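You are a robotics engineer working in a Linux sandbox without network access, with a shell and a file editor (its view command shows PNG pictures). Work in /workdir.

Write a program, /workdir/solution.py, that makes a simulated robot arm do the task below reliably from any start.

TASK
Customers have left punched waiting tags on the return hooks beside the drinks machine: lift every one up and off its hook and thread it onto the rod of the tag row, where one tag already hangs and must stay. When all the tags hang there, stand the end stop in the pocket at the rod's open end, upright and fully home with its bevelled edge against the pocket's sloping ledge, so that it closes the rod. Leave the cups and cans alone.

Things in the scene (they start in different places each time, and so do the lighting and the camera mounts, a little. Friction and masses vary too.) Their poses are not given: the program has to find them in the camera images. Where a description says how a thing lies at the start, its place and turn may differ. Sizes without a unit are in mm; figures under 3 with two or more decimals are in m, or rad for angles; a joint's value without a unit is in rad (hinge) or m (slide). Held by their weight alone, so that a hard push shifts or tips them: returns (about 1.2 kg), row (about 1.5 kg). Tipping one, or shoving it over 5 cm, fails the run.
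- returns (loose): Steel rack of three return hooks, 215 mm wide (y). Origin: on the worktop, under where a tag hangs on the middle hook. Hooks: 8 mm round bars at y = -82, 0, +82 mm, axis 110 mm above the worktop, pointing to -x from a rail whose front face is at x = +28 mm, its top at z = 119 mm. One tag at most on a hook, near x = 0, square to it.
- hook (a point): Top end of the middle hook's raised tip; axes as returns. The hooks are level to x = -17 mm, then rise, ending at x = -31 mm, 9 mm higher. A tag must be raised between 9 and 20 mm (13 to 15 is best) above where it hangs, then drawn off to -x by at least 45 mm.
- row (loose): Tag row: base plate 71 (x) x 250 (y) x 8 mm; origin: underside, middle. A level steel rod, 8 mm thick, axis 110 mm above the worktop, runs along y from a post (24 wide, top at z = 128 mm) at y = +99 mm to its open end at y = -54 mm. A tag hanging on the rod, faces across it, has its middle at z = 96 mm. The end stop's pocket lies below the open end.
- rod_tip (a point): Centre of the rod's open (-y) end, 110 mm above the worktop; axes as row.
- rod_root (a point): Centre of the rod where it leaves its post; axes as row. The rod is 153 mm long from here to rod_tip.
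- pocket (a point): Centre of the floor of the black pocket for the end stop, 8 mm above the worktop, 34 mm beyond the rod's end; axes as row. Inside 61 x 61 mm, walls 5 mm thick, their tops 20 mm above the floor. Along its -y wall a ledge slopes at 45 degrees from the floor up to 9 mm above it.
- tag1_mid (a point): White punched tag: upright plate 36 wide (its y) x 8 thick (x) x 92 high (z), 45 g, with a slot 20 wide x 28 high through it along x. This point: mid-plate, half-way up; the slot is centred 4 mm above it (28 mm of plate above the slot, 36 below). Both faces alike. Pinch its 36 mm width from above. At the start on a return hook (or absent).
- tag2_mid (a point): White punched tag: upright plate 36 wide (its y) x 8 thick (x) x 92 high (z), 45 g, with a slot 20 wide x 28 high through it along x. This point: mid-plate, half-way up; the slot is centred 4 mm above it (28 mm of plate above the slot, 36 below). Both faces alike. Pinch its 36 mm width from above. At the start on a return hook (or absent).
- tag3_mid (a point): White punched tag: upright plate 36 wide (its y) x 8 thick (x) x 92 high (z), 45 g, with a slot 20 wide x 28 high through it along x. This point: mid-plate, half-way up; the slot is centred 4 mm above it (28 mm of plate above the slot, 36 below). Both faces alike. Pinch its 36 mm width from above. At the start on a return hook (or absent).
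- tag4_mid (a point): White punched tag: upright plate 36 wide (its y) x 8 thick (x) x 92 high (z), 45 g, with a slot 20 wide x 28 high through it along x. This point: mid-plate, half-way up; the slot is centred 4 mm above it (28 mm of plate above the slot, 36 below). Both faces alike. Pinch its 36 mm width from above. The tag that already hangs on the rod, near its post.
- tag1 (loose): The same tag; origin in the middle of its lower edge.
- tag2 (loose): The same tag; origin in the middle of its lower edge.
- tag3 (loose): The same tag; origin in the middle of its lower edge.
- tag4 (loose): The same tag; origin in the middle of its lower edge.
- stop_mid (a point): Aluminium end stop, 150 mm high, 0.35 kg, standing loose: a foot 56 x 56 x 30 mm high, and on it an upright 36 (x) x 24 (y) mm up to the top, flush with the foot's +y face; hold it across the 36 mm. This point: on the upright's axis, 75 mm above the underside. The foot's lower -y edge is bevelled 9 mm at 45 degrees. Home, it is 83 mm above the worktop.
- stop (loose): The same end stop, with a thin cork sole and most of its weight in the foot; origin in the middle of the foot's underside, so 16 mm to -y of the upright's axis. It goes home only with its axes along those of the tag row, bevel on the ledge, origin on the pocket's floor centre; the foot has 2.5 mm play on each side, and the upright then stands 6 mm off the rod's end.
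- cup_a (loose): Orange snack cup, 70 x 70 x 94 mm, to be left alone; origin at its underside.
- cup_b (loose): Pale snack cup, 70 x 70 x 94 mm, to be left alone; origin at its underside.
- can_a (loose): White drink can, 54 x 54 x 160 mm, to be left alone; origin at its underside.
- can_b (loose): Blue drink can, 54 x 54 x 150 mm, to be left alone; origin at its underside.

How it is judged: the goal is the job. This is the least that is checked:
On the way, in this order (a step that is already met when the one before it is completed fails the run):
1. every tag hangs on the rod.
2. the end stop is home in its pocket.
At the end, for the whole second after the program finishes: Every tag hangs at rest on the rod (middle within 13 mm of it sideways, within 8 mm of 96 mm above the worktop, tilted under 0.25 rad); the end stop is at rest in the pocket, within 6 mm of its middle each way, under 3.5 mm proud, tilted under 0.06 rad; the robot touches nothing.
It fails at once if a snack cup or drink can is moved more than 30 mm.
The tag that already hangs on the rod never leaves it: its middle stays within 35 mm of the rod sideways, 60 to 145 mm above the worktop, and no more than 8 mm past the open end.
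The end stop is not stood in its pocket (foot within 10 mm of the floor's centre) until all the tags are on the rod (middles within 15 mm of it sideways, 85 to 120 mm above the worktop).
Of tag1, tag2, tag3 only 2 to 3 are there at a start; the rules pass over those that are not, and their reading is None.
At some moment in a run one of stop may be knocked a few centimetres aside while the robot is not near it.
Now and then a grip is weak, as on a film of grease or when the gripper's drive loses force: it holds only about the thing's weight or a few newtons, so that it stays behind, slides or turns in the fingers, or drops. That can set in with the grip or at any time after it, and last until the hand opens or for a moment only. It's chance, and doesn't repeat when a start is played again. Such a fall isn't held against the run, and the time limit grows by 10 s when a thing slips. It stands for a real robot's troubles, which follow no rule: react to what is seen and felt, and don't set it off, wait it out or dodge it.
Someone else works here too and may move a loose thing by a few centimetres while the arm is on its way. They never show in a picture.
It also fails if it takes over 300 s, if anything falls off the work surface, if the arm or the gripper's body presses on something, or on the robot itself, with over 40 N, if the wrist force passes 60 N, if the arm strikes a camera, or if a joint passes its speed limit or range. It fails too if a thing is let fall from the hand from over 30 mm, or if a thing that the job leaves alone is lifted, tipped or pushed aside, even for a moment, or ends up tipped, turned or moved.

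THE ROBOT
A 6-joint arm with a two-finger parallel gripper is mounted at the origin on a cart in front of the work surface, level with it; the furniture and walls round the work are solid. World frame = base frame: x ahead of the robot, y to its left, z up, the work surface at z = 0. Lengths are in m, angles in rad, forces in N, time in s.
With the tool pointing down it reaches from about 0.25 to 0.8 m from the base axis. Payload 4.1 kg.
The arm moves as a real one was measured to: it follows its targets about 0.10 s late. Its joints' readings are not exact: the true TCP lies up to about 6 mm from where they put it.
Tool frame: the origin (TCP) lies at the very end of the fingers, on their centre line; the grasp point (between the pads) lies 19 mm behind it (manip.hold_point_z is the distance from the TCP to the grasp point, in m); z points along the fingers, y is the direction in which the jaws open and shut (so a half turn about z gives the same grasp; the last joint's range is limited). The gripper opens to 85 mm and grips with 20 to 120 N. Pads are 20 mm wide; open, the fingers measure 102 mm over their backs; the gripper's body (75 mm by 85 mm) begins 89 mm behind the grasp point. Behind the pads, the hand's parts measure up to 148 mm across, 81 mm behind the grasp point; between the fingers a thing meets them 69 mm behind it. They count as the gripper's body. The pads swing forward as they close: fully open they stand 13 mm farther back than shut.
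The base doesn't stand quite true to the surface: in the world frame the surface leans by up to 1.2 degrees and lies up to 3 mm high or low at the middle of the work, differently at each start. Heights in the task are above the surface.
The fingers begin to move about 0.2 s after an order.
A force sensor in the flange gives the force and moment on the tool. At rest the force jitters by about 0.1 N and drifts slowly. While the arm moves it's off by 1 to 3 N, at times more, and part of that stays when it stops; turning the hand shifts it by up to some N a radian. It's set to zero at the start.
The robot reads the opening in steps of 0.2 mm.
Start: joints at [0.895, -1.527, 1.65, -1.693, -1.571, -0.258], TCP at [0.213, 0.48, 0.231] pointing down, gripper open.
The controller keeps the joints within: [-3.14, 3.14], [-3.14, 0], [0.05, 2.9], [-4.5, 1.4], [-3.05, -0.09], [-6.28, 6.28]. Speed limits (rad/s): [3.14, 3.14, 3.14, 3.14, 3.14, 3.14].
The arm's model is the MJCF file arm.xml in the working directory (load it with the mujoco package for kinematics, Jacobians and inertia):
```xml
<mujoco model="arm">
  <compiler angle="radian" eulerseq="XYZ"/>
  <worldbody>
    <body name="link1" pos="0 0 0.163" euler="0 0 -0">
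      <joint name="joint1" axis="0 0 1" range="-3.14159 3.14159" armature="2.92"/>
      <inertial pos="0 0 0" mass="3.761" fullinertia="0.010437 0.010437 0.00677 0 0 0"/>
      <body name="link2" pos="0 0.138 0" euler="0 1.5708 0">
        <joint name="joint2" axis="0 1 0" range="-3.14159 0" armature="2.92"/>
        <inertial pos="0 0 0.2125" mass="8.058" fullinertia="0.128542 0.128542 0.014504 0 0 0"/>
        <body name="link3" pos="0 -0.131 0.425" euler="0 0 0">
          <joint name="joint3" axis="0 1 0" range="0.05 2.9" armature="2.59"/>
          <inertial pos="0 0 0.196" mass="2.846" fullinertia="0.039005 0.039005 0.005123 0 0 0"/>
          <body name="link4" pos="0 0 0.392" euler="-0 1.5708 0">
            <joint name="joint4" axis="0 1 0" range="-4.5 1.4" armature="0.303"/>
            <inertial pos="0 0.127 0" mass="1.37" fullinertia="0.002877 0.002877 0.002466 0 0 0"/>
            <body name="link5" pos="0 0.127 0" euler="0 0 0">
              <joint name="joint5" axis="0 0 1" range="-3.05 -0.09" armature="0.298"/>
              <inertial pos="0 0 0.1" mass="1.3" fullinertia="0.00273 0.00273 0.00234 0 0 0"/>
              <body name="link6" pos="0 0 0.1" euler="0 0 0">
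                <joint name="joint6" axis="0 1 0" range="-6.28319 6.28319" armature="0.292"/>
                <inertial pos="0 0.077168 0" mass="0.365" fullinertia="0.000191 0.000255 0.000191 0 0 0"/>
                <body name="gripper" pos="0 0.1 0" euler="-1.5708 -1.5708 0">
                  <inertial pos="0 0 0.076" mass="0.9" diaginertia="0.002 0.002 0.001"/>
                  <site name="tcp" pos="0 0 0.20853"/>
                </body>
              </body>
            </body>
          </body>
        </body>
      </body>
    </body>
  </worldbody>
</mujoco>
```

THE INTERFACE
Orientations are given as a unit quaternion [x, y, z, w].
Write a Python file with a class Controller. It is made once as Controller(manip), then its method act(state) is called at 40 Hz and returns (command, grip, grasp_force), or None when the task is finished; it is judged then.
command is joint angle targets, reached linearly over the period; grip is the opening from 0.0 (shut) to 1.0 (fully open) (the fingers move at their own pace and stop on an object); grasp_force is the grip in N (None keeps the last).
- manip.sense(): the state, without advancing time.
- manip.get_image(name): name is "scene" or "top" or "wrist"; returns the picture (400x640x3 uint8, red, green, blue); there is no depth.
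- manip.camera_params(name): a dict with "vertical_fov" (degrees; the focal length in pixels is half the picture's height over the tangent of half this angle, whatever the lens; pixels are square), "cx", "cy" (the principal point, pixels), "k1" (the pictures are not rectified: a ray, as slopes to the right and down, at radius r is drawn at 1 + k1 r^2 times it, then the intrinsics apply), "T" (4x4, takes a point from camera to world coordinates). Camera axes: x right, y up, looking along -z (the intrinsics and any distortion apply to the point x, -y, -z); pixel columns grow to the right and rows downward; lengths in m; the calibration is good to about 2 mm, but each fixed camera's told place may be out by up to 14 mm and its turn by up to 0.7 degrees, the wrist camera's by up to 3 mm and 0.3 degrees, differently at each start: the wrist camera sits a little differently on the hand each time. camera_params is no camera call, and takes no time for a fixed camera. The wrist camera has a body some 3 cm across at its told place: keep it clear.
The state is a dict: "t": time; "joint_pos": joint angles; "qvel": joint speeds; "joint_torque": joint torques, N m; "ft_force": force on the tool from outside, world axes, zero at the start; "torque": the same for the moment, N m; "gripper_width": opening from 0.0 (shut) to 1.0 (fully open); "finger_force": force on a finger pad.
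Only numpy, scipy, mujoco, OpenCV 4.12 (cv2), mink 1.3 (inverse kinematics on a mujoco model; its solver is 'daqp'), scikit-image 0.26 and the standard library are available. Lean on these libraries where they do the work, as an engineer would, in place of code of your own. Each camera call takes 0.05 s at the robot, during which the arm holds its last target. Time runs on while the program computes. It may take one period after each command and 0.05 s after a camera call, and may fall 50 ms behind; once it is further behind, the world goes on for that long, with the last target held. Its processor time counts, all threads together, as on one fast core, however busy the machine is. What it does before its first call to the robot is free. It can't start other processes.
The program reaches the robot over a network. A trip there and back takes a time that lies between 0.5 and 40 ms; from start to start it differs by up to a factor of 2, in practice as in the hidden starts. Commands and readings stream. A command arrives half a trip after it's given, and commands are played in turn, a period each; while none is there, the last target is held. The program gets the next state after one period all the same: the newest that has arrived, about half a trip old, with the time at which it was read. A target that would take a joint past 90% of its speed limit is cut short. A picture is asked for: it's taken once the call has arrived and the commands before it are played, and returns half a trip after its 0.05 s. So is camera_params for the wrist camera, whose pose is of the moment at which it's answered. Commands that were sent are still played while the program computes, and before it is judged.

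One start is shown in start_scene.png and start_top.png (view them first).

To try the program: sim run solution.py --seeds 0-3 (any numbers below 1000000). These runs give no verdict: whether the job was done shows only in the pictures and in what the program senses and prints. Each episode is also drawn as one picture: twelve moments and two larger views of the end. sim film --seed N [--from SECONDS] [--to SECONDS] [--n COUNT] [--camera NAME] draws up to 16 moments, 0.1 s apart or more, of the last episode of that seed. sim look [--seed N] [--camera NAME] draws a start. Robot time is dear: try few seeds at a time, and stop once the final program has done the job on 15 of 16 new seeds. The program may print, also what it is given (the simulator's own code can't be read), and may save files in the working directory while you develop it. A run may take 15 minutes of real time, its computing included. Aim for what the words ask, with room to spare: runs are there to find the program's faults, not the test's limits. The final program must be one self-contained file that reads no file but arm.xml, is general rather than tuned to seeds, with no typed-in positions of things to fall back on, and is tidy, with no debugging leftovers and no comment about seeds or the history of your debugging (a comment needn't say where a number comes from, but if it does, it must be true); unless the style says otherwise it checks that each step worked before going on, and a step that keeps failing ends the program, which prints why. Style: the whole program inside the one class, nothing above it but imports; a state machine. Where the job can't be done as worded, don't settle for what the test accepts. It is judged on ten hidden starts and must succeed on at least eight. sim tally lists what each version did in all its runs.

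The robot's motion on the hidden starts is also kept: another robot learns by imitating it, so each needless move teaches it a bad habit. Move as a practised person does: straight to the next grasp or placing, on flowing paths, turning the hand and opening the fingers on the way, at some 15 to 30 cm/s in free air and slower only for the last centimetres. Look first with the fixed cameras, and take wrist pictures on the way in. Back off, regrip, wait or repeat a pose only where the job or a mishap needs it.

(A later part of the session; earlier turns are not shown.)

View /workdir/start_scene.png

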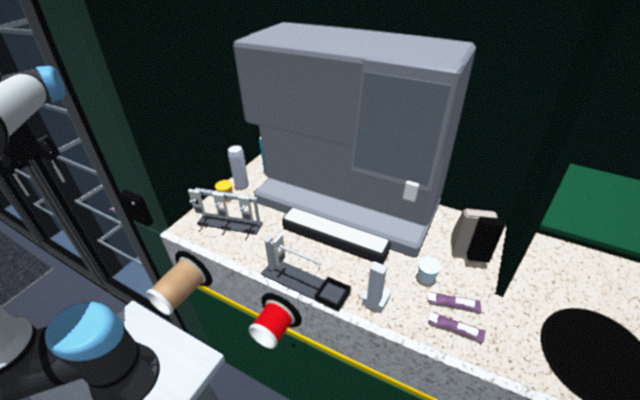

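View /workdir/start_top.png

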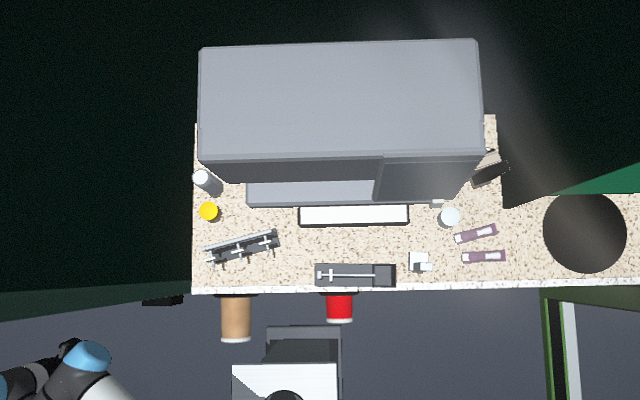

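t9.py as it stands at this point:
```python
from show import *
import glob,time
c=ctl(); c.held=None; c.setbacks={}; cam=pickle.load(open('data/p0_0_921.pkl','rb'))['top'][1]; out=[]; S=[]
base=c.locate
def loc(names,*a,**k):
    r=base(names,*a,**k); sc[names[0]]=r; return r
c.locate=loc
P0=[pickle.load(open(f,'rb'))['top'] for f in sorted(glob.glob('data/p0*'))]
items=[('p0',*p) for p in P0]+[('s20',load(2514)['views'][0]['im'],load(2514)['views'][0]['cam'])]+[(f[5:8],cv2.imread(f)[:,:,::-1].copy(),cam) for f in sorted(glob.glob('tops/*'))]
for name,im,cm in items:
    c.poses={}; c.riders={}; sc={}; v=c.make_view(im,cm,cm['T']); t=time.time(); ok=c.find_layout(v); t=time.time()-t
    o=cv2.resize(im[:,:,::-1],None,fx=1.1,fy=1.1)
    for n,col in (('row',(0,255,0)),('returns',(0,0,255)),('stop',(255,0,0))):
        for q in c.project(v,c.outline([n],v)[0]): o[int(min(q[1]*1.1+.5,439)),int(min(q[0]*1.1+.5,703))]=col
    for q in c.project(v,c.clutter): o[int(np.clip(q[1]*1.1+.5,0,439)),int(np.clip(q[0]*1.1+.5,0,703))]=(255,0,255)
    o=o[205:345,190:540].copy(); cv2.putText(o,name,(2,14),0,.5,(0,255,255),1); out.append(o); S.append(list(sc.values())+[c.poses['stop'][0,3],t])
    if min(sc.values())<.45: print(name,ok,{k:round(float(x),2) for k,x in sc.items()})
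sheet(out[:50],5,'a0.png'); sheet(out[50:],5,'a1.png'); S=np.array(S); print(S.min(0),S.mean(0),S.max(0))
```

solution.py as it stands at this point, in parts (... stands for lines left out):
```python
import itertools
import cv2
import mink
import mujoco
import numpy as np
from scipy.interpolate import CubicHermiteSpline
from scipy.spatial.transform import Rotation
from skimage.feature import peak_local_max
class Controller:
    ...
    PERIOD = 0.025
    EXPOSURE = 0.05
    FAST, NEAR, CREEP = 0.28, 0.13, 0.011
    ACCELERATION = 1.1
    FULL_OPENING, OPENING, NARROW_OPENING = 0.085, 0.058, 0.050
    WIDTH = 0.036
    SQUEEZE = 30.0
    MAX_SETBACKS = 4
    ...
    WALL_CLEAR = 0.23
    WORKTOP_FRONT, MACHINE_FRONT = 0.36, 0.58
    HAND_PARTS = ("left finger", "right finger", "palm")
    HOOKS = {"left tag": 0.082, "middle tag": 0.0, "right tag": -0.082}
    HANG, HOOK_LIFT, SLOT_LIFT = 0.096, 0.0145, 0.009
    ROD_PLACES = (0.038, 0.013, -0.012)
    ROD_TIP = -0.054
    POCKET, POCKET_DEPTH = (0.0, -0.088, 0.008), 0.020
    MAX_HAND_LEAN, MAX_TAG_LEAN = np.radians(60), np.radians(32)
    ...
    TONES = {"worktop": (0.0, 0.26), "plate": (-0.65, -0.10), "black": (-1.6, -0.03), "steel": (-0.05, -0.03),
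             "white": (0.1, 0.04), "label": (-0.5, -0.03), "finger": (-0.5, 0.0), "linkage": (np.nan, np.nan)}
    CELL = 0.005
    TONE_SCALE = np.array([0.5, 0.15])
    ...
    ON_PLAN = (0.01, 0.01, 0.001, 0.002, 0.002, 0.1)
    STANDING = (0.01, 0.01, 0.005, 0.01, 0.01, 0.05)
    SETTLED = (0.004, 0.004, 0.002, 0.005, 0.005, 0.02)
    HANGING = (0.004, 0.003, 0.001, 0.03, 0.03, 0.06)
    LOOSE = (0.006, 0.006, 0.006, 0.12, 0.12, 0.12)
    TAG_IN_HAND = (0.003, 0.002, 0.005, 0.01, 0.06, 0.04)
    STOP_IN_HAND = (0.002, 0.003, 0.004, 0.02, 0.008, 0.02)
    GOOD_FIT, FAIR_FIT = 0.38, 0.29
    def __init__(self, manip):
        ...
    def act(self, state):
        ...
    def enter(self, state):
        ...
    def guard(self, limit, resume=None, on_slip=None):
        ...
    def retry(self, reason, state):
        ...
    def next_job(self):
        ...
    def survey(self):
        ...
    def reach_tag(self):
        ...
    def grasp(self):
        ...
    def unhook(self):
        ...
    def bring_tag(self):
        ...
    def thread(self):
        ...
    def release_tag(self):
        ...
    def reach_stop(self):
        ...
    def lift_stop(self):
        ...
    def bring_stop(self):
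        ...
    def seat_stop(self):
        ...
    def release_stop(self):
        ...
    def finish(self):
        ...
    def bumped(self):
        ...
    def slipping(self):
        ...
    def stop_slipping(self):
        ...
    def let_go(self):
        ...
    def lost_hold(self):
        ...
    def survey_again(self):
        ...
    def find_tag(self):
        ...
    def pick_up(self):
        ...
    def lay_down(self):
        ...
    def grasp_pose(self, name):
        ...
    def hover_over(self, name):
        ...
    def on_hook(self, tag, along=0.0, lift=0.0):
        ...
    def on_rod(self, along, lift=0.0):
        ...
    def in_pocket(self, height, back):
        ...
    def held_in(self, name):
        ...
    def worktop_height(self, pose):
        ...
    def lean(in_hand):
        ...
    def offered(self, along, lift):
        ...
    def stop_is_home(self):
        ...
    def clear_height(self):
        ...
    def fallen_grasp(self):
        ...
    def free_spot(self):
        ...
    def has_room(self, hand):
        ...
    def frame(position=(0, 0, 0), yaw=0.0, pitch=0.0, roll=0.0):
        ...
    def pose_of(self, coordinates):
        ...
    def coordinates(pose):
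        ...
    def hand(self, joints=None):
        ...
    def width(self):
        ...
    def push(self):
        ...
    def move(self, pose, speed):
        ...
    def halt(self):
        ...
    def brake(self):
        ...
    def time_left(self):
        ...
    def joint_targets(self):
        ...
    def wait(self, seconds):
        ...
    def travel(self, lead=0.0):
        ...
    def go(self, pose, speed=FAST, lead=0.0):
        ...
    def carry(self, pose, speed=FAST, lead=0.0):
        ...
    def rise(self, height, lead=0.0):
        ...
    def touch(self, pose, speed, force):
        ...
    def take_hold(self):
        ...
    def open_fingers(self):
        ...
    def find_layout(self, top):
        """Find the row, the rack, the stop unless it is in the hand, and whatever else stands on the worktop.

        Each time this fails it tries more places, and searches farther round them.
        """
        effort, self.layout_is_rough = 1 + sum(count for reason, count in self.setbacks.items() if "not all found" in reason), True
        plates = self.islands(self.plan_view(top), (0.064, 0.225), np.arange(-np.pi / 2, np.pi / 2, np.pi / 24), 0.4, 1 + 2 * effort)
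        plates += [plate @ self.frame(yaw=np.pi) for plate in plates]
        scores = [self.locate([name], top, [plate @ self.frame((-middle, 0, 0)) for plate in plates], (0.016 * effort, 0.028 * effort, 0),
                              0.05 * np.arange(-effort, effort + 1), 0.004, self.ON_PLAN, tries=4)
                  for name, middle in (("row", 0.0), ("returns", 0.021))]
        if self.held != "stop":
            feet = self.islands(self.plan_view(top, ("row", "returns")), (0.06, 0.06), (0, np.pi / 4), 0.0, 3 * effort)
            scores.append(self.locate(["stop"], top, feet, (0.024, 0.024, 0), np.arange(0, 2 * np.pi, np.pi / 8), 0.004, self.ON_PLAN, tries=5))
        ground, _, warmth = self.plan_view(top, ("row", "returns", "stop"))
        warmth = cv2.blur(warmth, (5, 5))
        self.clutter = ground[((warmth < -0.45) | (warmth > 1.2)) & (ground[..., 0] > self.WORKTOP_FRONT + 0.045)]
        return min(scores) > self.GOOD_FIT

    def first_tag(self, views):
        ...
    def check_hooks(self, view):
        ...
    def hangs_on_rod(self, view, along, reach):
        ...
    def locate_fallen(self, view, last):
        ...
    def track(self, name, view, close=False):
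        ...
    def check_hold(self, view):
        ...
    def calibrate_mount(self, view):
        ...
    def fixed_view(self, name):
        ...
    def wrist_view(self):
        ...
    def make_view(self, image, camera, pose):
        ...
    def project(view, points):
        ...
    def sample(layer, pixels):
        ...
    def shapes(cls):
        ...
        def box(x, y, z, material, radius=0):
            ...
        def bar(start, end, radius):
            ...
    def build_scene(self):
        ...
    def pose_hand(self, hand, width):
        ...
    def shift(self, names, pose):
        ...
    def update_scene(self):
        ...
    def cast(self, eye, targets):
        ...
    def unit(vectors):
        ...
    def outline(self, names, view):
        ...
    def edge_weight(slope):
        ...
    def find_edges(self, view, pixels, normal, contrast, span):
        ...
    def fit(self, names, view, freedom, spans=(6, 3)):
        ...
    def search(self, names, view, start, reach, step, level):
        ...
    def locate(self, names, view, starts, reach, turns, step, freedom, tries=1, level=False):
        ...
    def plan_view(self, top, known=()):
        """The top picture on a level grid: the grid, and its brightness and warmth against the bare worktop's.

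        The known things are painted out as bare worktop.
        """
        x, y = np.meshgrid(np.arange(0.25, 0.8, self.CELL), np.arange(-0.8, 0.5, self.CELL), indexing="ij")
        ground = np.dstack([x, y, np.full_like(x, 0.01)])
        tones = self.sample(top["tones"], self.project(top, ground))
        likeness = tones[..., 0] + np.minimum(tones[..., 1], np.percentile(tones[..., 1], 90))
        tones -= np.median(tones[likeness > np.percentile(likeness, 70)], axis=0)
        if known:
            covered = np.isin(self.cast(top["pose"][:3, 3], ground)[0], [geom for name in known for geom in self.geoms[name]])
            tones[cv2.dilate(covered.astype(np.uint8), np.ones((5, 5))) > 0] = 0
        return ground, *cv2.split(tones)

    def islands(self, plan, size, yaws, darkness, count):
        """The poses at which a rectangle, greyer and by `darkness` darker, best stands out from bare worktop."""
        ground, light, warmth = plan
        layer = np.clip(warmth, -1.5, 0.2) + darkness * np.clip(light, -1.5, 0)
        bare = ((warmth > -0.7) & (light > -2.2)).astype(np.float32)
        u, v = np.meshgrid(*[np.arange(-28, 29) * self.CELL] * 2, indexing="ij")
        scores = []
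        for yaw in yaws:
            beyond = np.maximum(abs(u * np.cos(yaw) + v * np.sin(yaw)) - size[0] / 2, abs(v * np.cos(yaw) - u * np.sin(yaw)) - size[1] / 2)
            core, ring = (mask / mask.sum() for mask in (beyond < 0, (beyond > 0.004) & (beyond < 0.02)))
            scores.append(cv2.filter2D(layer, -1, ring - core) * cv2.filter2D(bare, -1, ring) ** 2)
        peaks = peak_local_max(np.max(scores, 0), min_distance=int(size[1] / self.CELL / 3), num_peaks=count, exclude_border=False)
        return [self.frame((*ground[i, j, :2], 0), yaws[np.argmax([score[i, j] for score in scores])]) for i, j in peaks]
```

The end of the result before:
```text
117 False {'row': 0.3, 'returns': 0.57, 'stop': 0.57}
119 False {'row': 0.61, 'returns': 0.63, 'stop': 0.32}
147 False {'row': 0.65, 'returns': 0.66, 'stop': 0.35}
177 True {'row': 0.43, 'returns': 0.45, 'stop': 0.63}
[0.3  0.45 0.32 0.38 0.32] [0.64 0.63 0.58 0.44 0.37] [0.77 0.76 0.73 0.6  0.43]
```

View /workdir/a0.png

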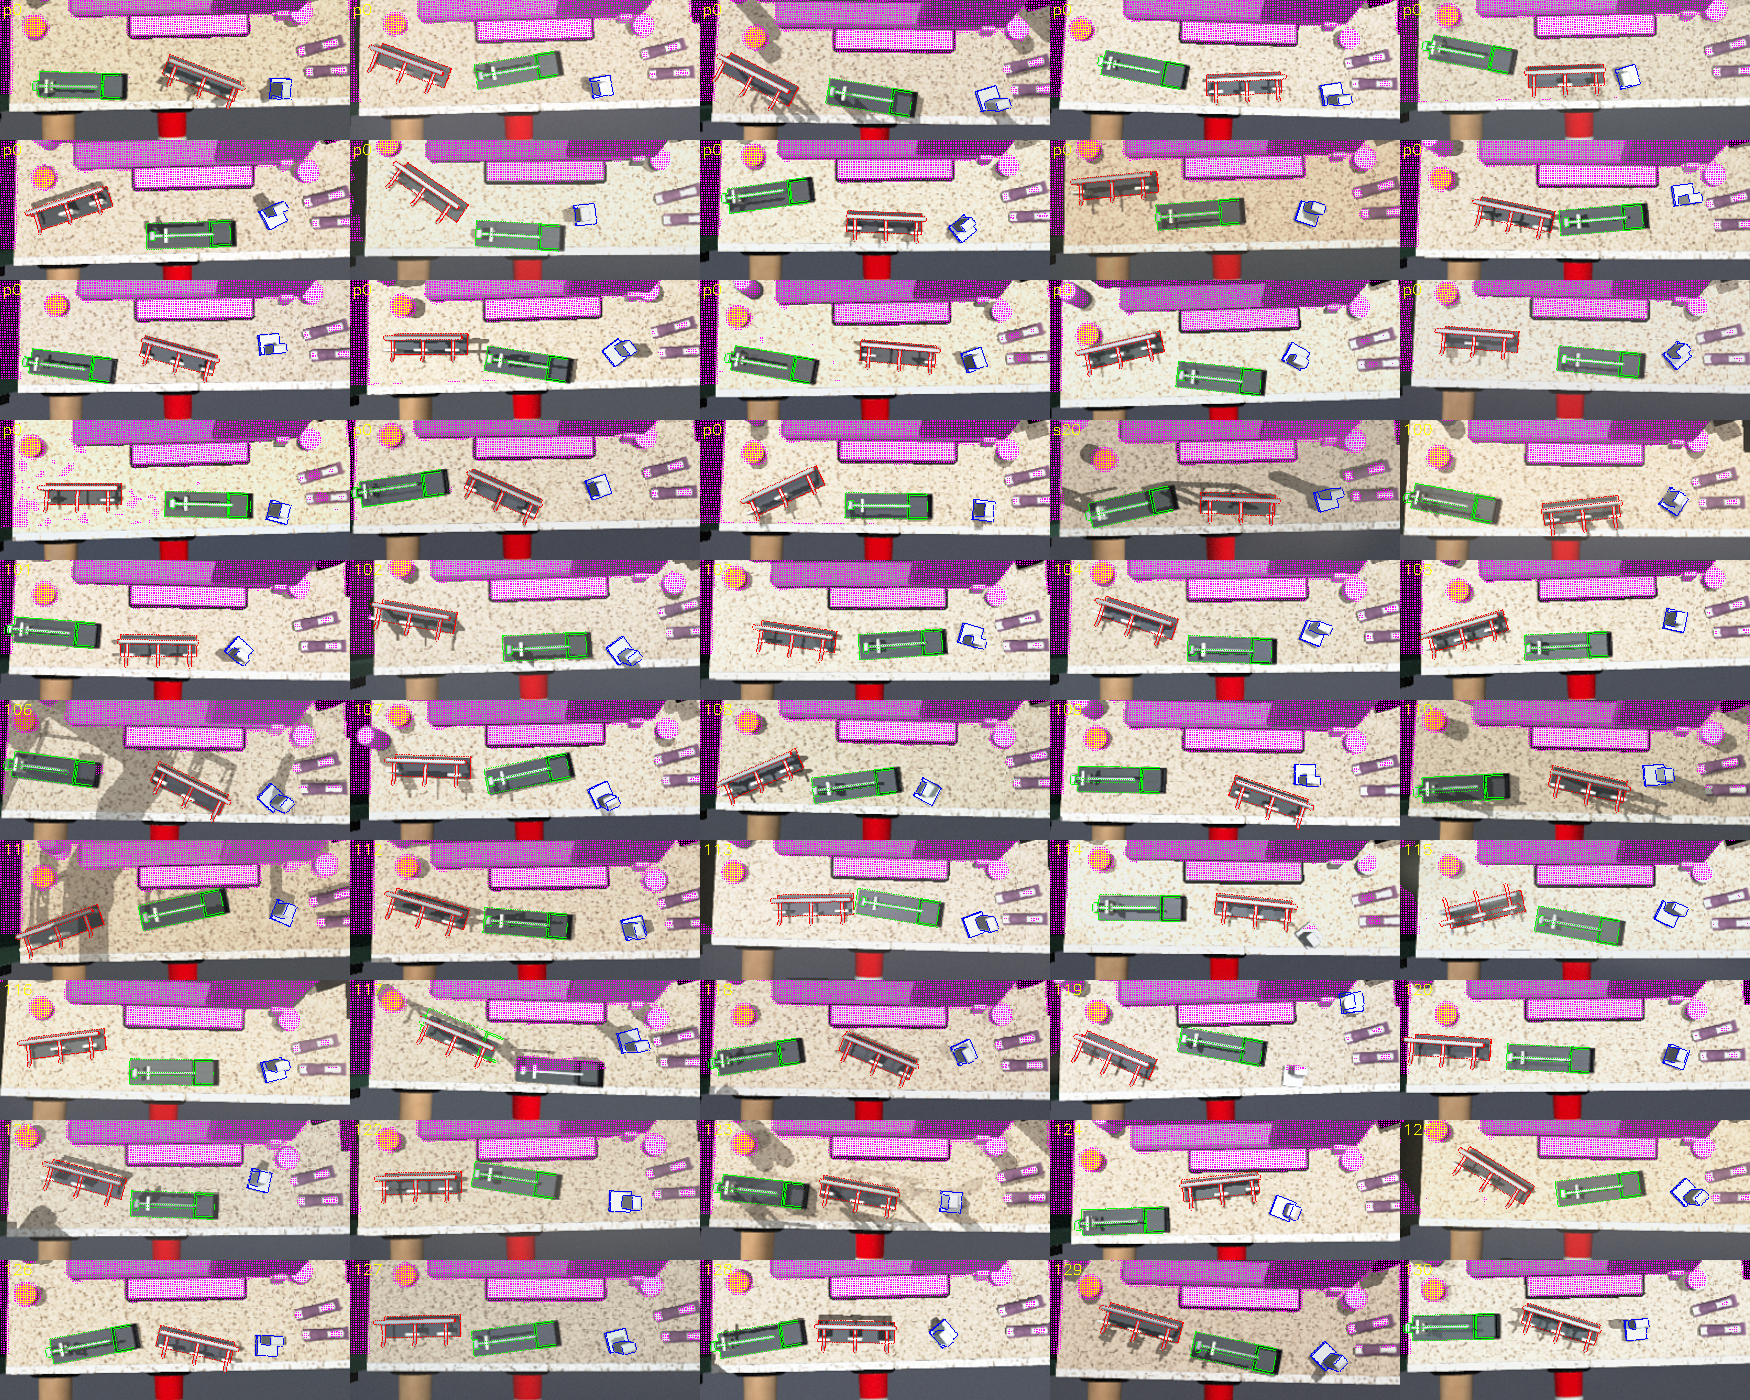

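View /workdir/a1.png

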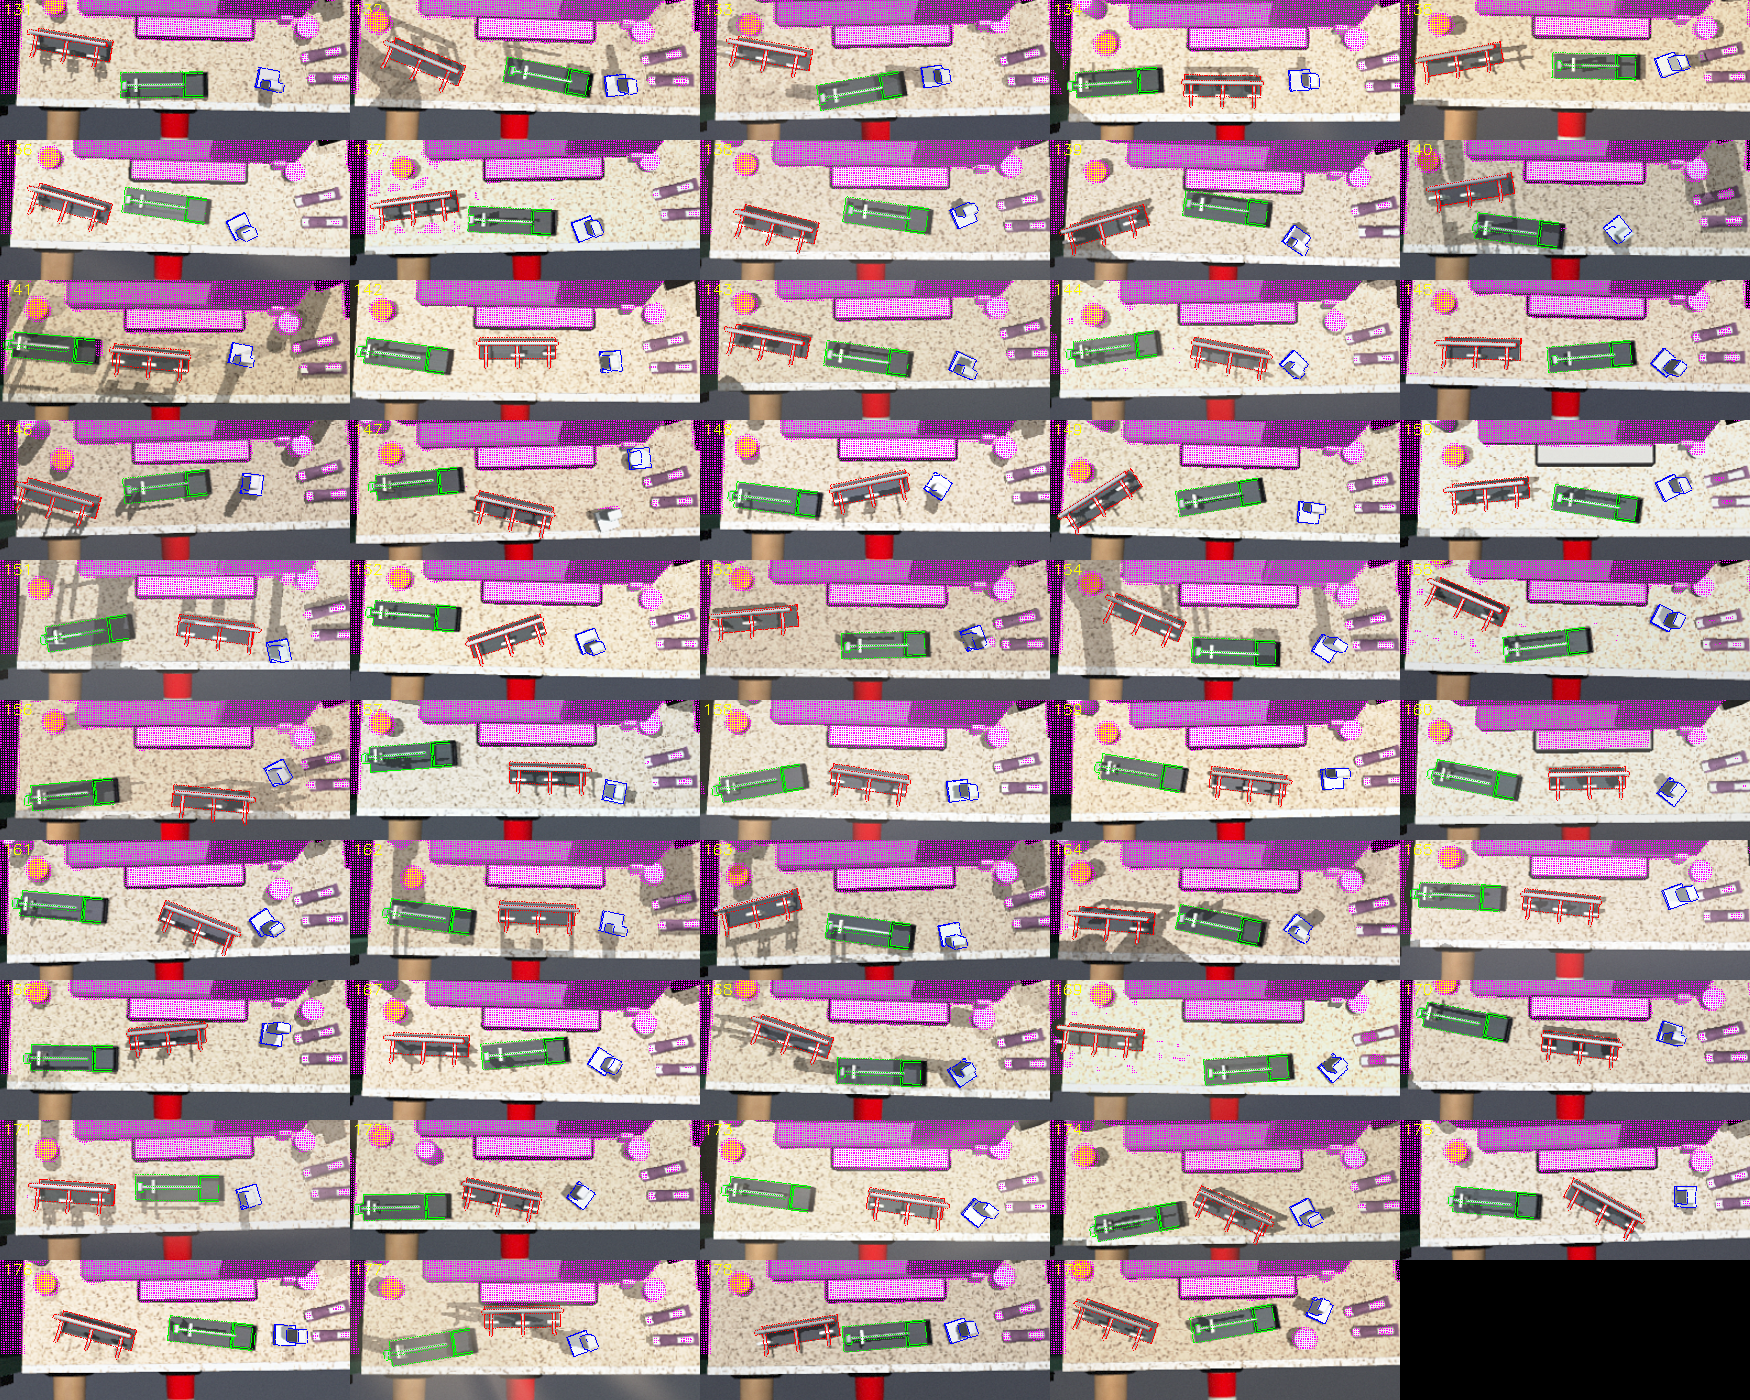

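```bash
cd /workdir; python3 - <<'E'
s=open('solution.py').read()
def rep(a,b):
    global s
    assert a in s,a; s=s.replace(a,b)
rep("np.arange(0.25, 0.8, self.CELL), np.arange(-0.8, 0.5, self.CELL)","np.arange(self.WORKTOP_FRONT - 0.02, self.MACHINE_FRONT + 0.06, self.CELL), np.arange(-0.7, 0.3, self.CELL)")
rep('''        likeness = tones[..., 0] + np.minimum(tones[..., 1], np.percentile(tones[..., 1], 90))
        tones -= np.median(tones[likeness > np.percentile(likeness, 70)], axis=0)
''','''        tones -= np.percentile(tones, 60, axis=(0, 1))
''')
rep('''        bare = ((warmth > -0.7) & (light > -2.2)).astype(np.float32)
''','''        bare = (warmth > -0.7).astype(np.float32)
''')
rep("scores.append(cv2.filter2D(layer, -1, ring - core) * cv2.filter2D(bare, -1, ring) ** 2)","scores.append(cv2.filter2D(layer, -1, ring - core, borderType=cv2.BORDER_REPLICATE) * cv2.filter2D(bare, -1, ring))")
rep("        plates += [plate @ self.frame(yaw=np.pi) for plate in plates]\n","")
rep("np.arange(-np.pi / 2, np.pi / 2, np.pi / 24), 0.4, 1 + 2 * effort)","np.arange(-1.3, 1.31, 0.1), 0.4, 2 + 2 * effort)")
rep("(0.016 * effort, 0.028 * effort, 0),","(0.016 * effort, 0.032 * effort, 0),")
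rep("0.05 * np.arange(-effort, effort + 1), 0.004","0.05 * np.arange(-1 - effort, 2 + effort), 0.004")
rep("0.0, 3 * effort)","0.0, 4 * effort)")
open('solution.py','w').write(s)
t=open('t9.py').read()
t=t.replace("if min(sc.values())<.45:","ref=REF.setdefault(len(S),c.poses['stop'][:2,3]); \n    if min(sc.values())<.46 or c.poses['stop'][0,3]>.575:").replace("S=[]","S=[]; REF={}")
open('t9.py','w').write(t)
E
for s in $(seq 180 229); do f=$(sim look --seed $s --camera top | awk '{print $2}'); mv $f tops/$s.png; done
sed -i "s/sheet(out\[:50\],5,'a0.png'); sheet(out\[50:\],5,'a1.png')/sheet(out[18:84],6,'a0.png'); sheet(out[84:],6,'a1.png')/" t9.py; python3 t9.py
```

View /workdir/a0.png

View /workdir/a1.png

```text
103 True {'row': 0.7, 'returns': 0.63, 'stop': 0.46}
107 True {'row': 0.56, 'returns': 0.62, 'stop': 0.45}
114 True {'row': 0.71, 'returns': 0.65, 'stop': 0.47}
153 True {'row': 0.61, 'returns': 0.61, 'stop': 0.45}
160 True {'row': 0.6, 'returns': 0.62, 'stop': 0.44}
177 True {'row': 0.44, 'returns': 0.45, 'stop': 0.62}
181 True {'row': 0.74, 'returns': 0.74, 'stop': 0.47}
185 False {'row': 0.64, 'returns': 0.64, 'stop': 0.35}
197 True {'row': 0.52, 'returns': 0.41, 'stop': 0.53}
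229 True {'row': 0.65, 'returns': 0.61, 'stop': 0.39}
[0.44 0.41 0.35 0.36 0.3 ] [0.64 0.62 0.58 0.44 0.37] [0.77 0.76 0.73 0.6  0.43]
```

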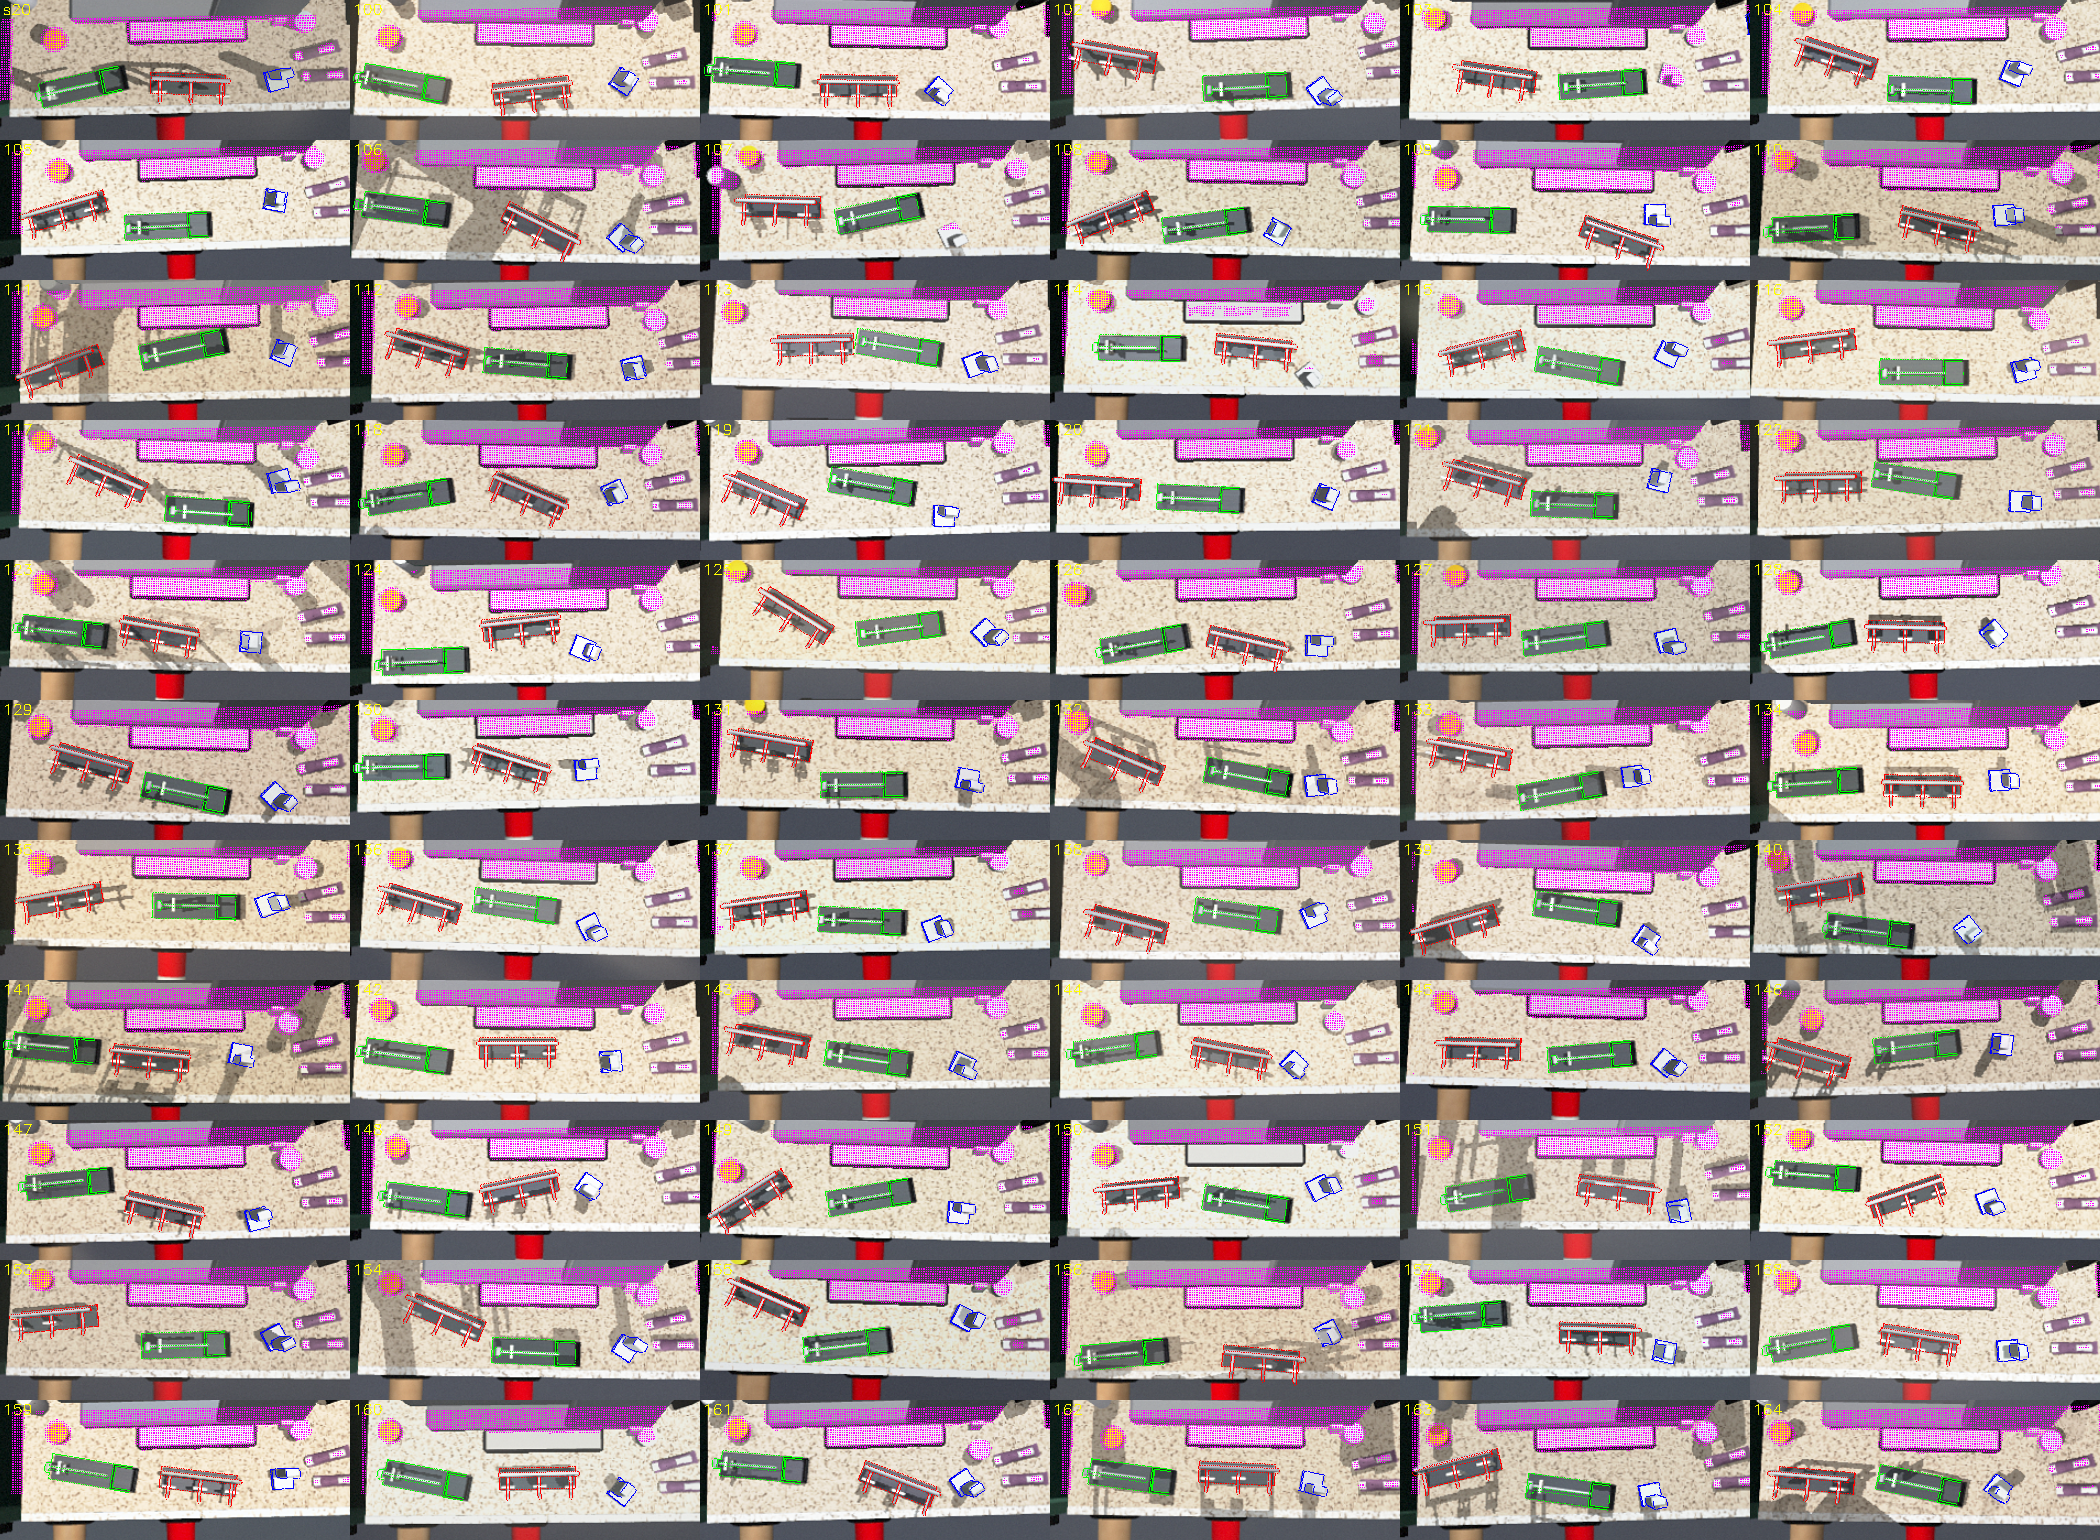

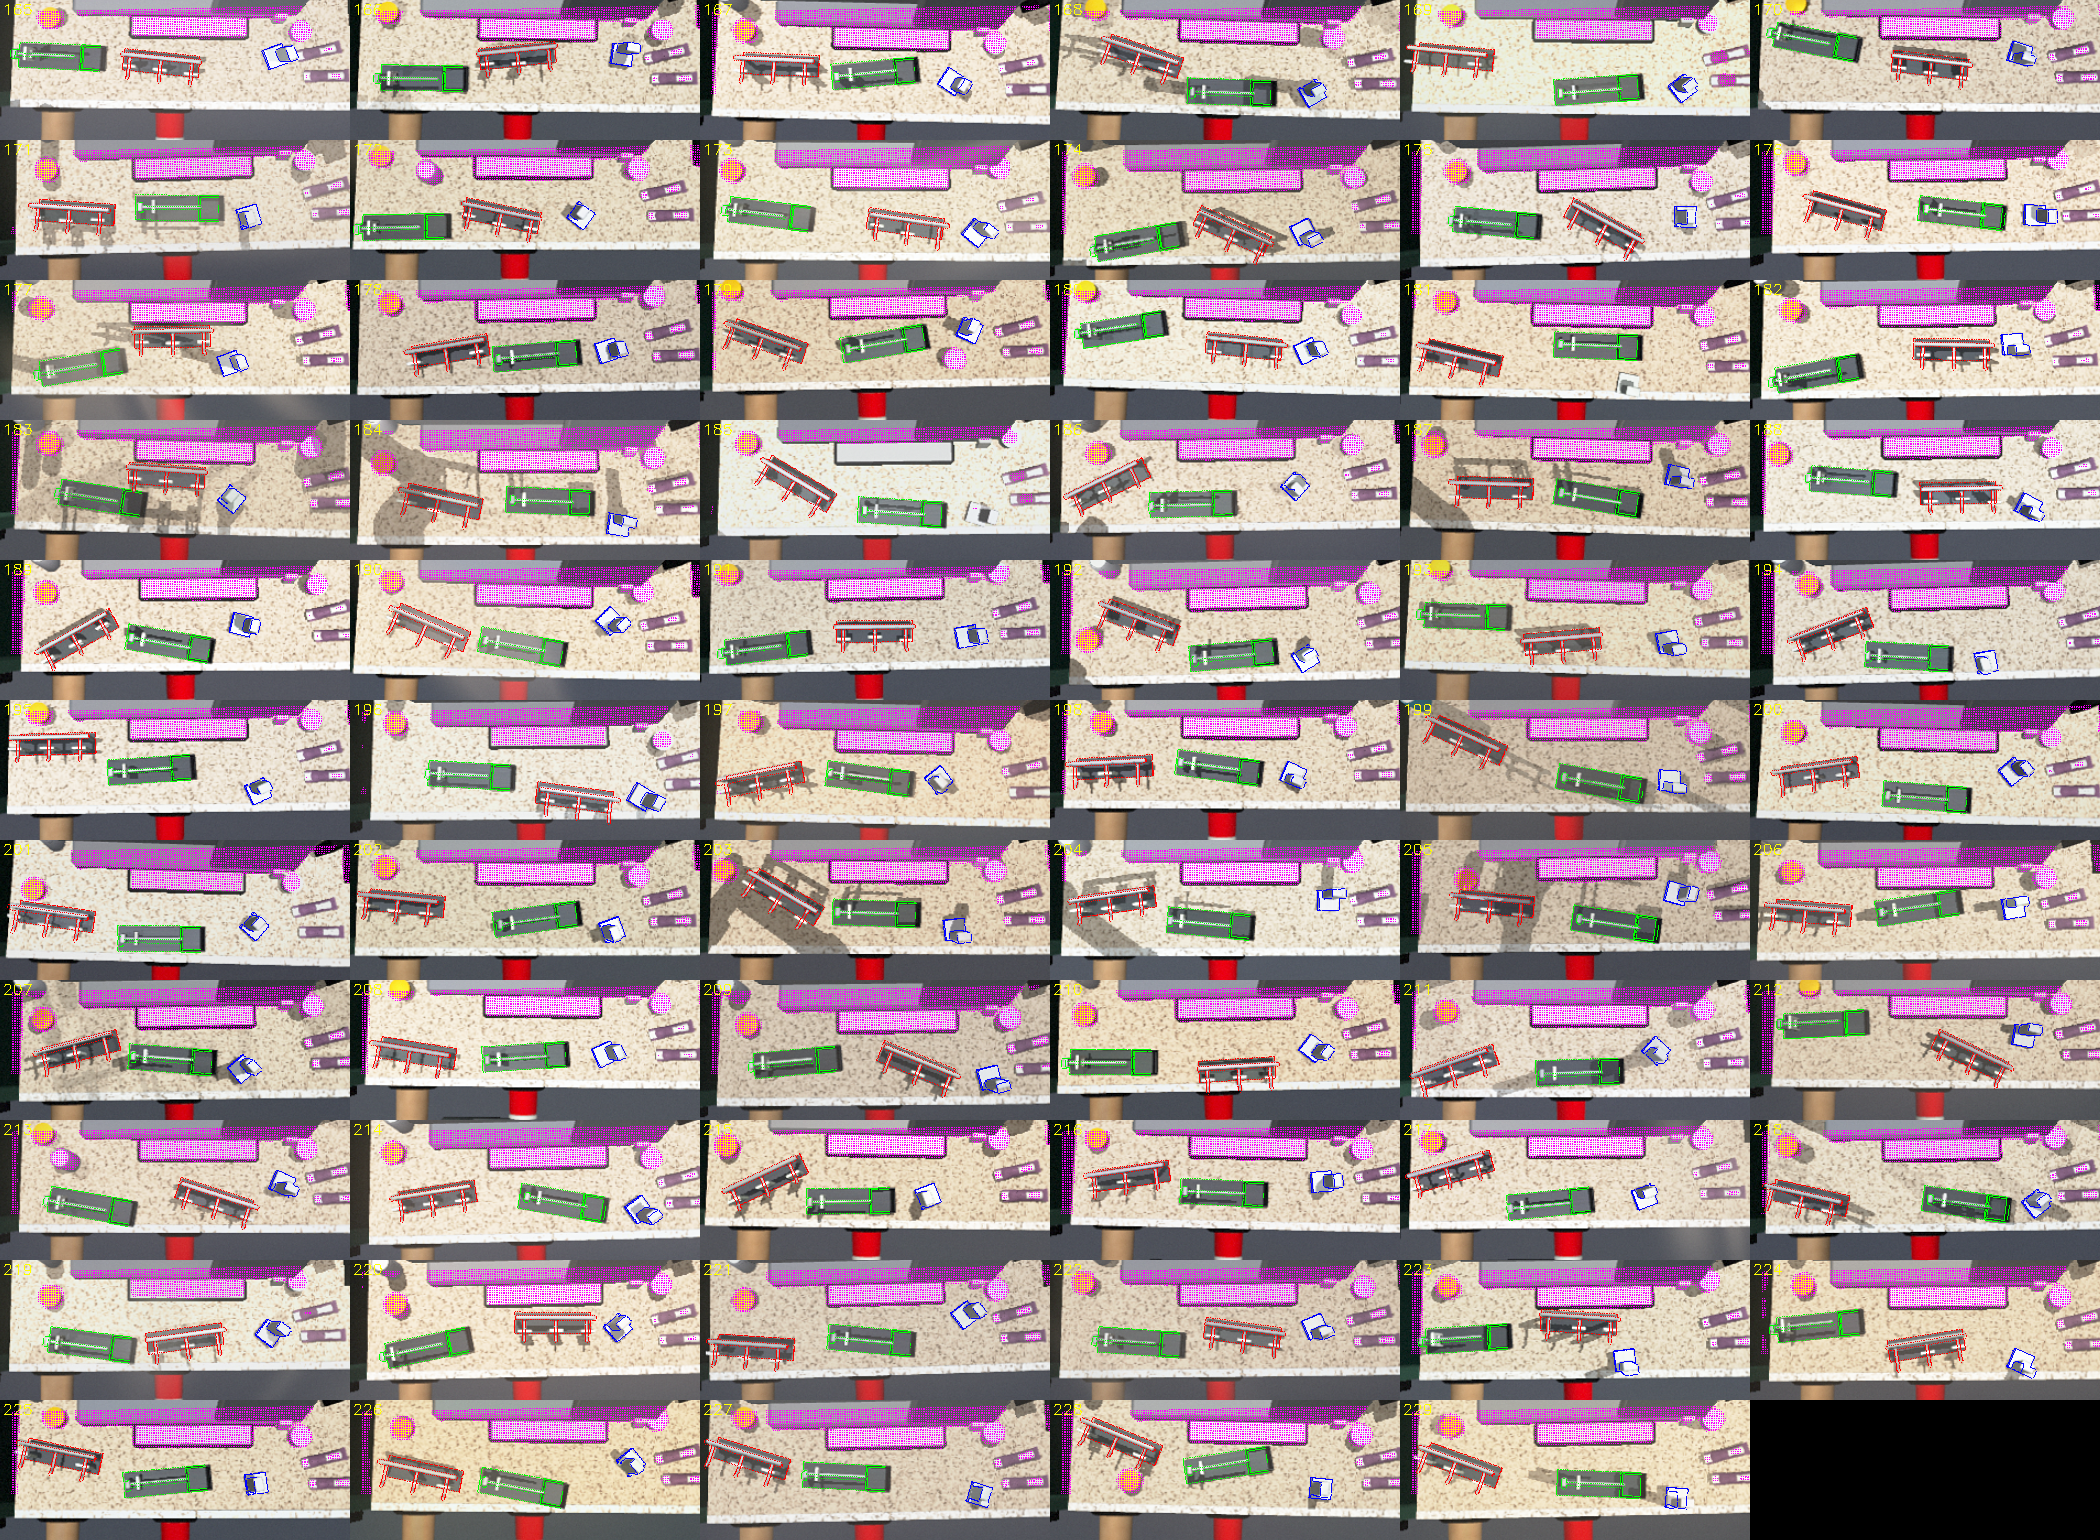

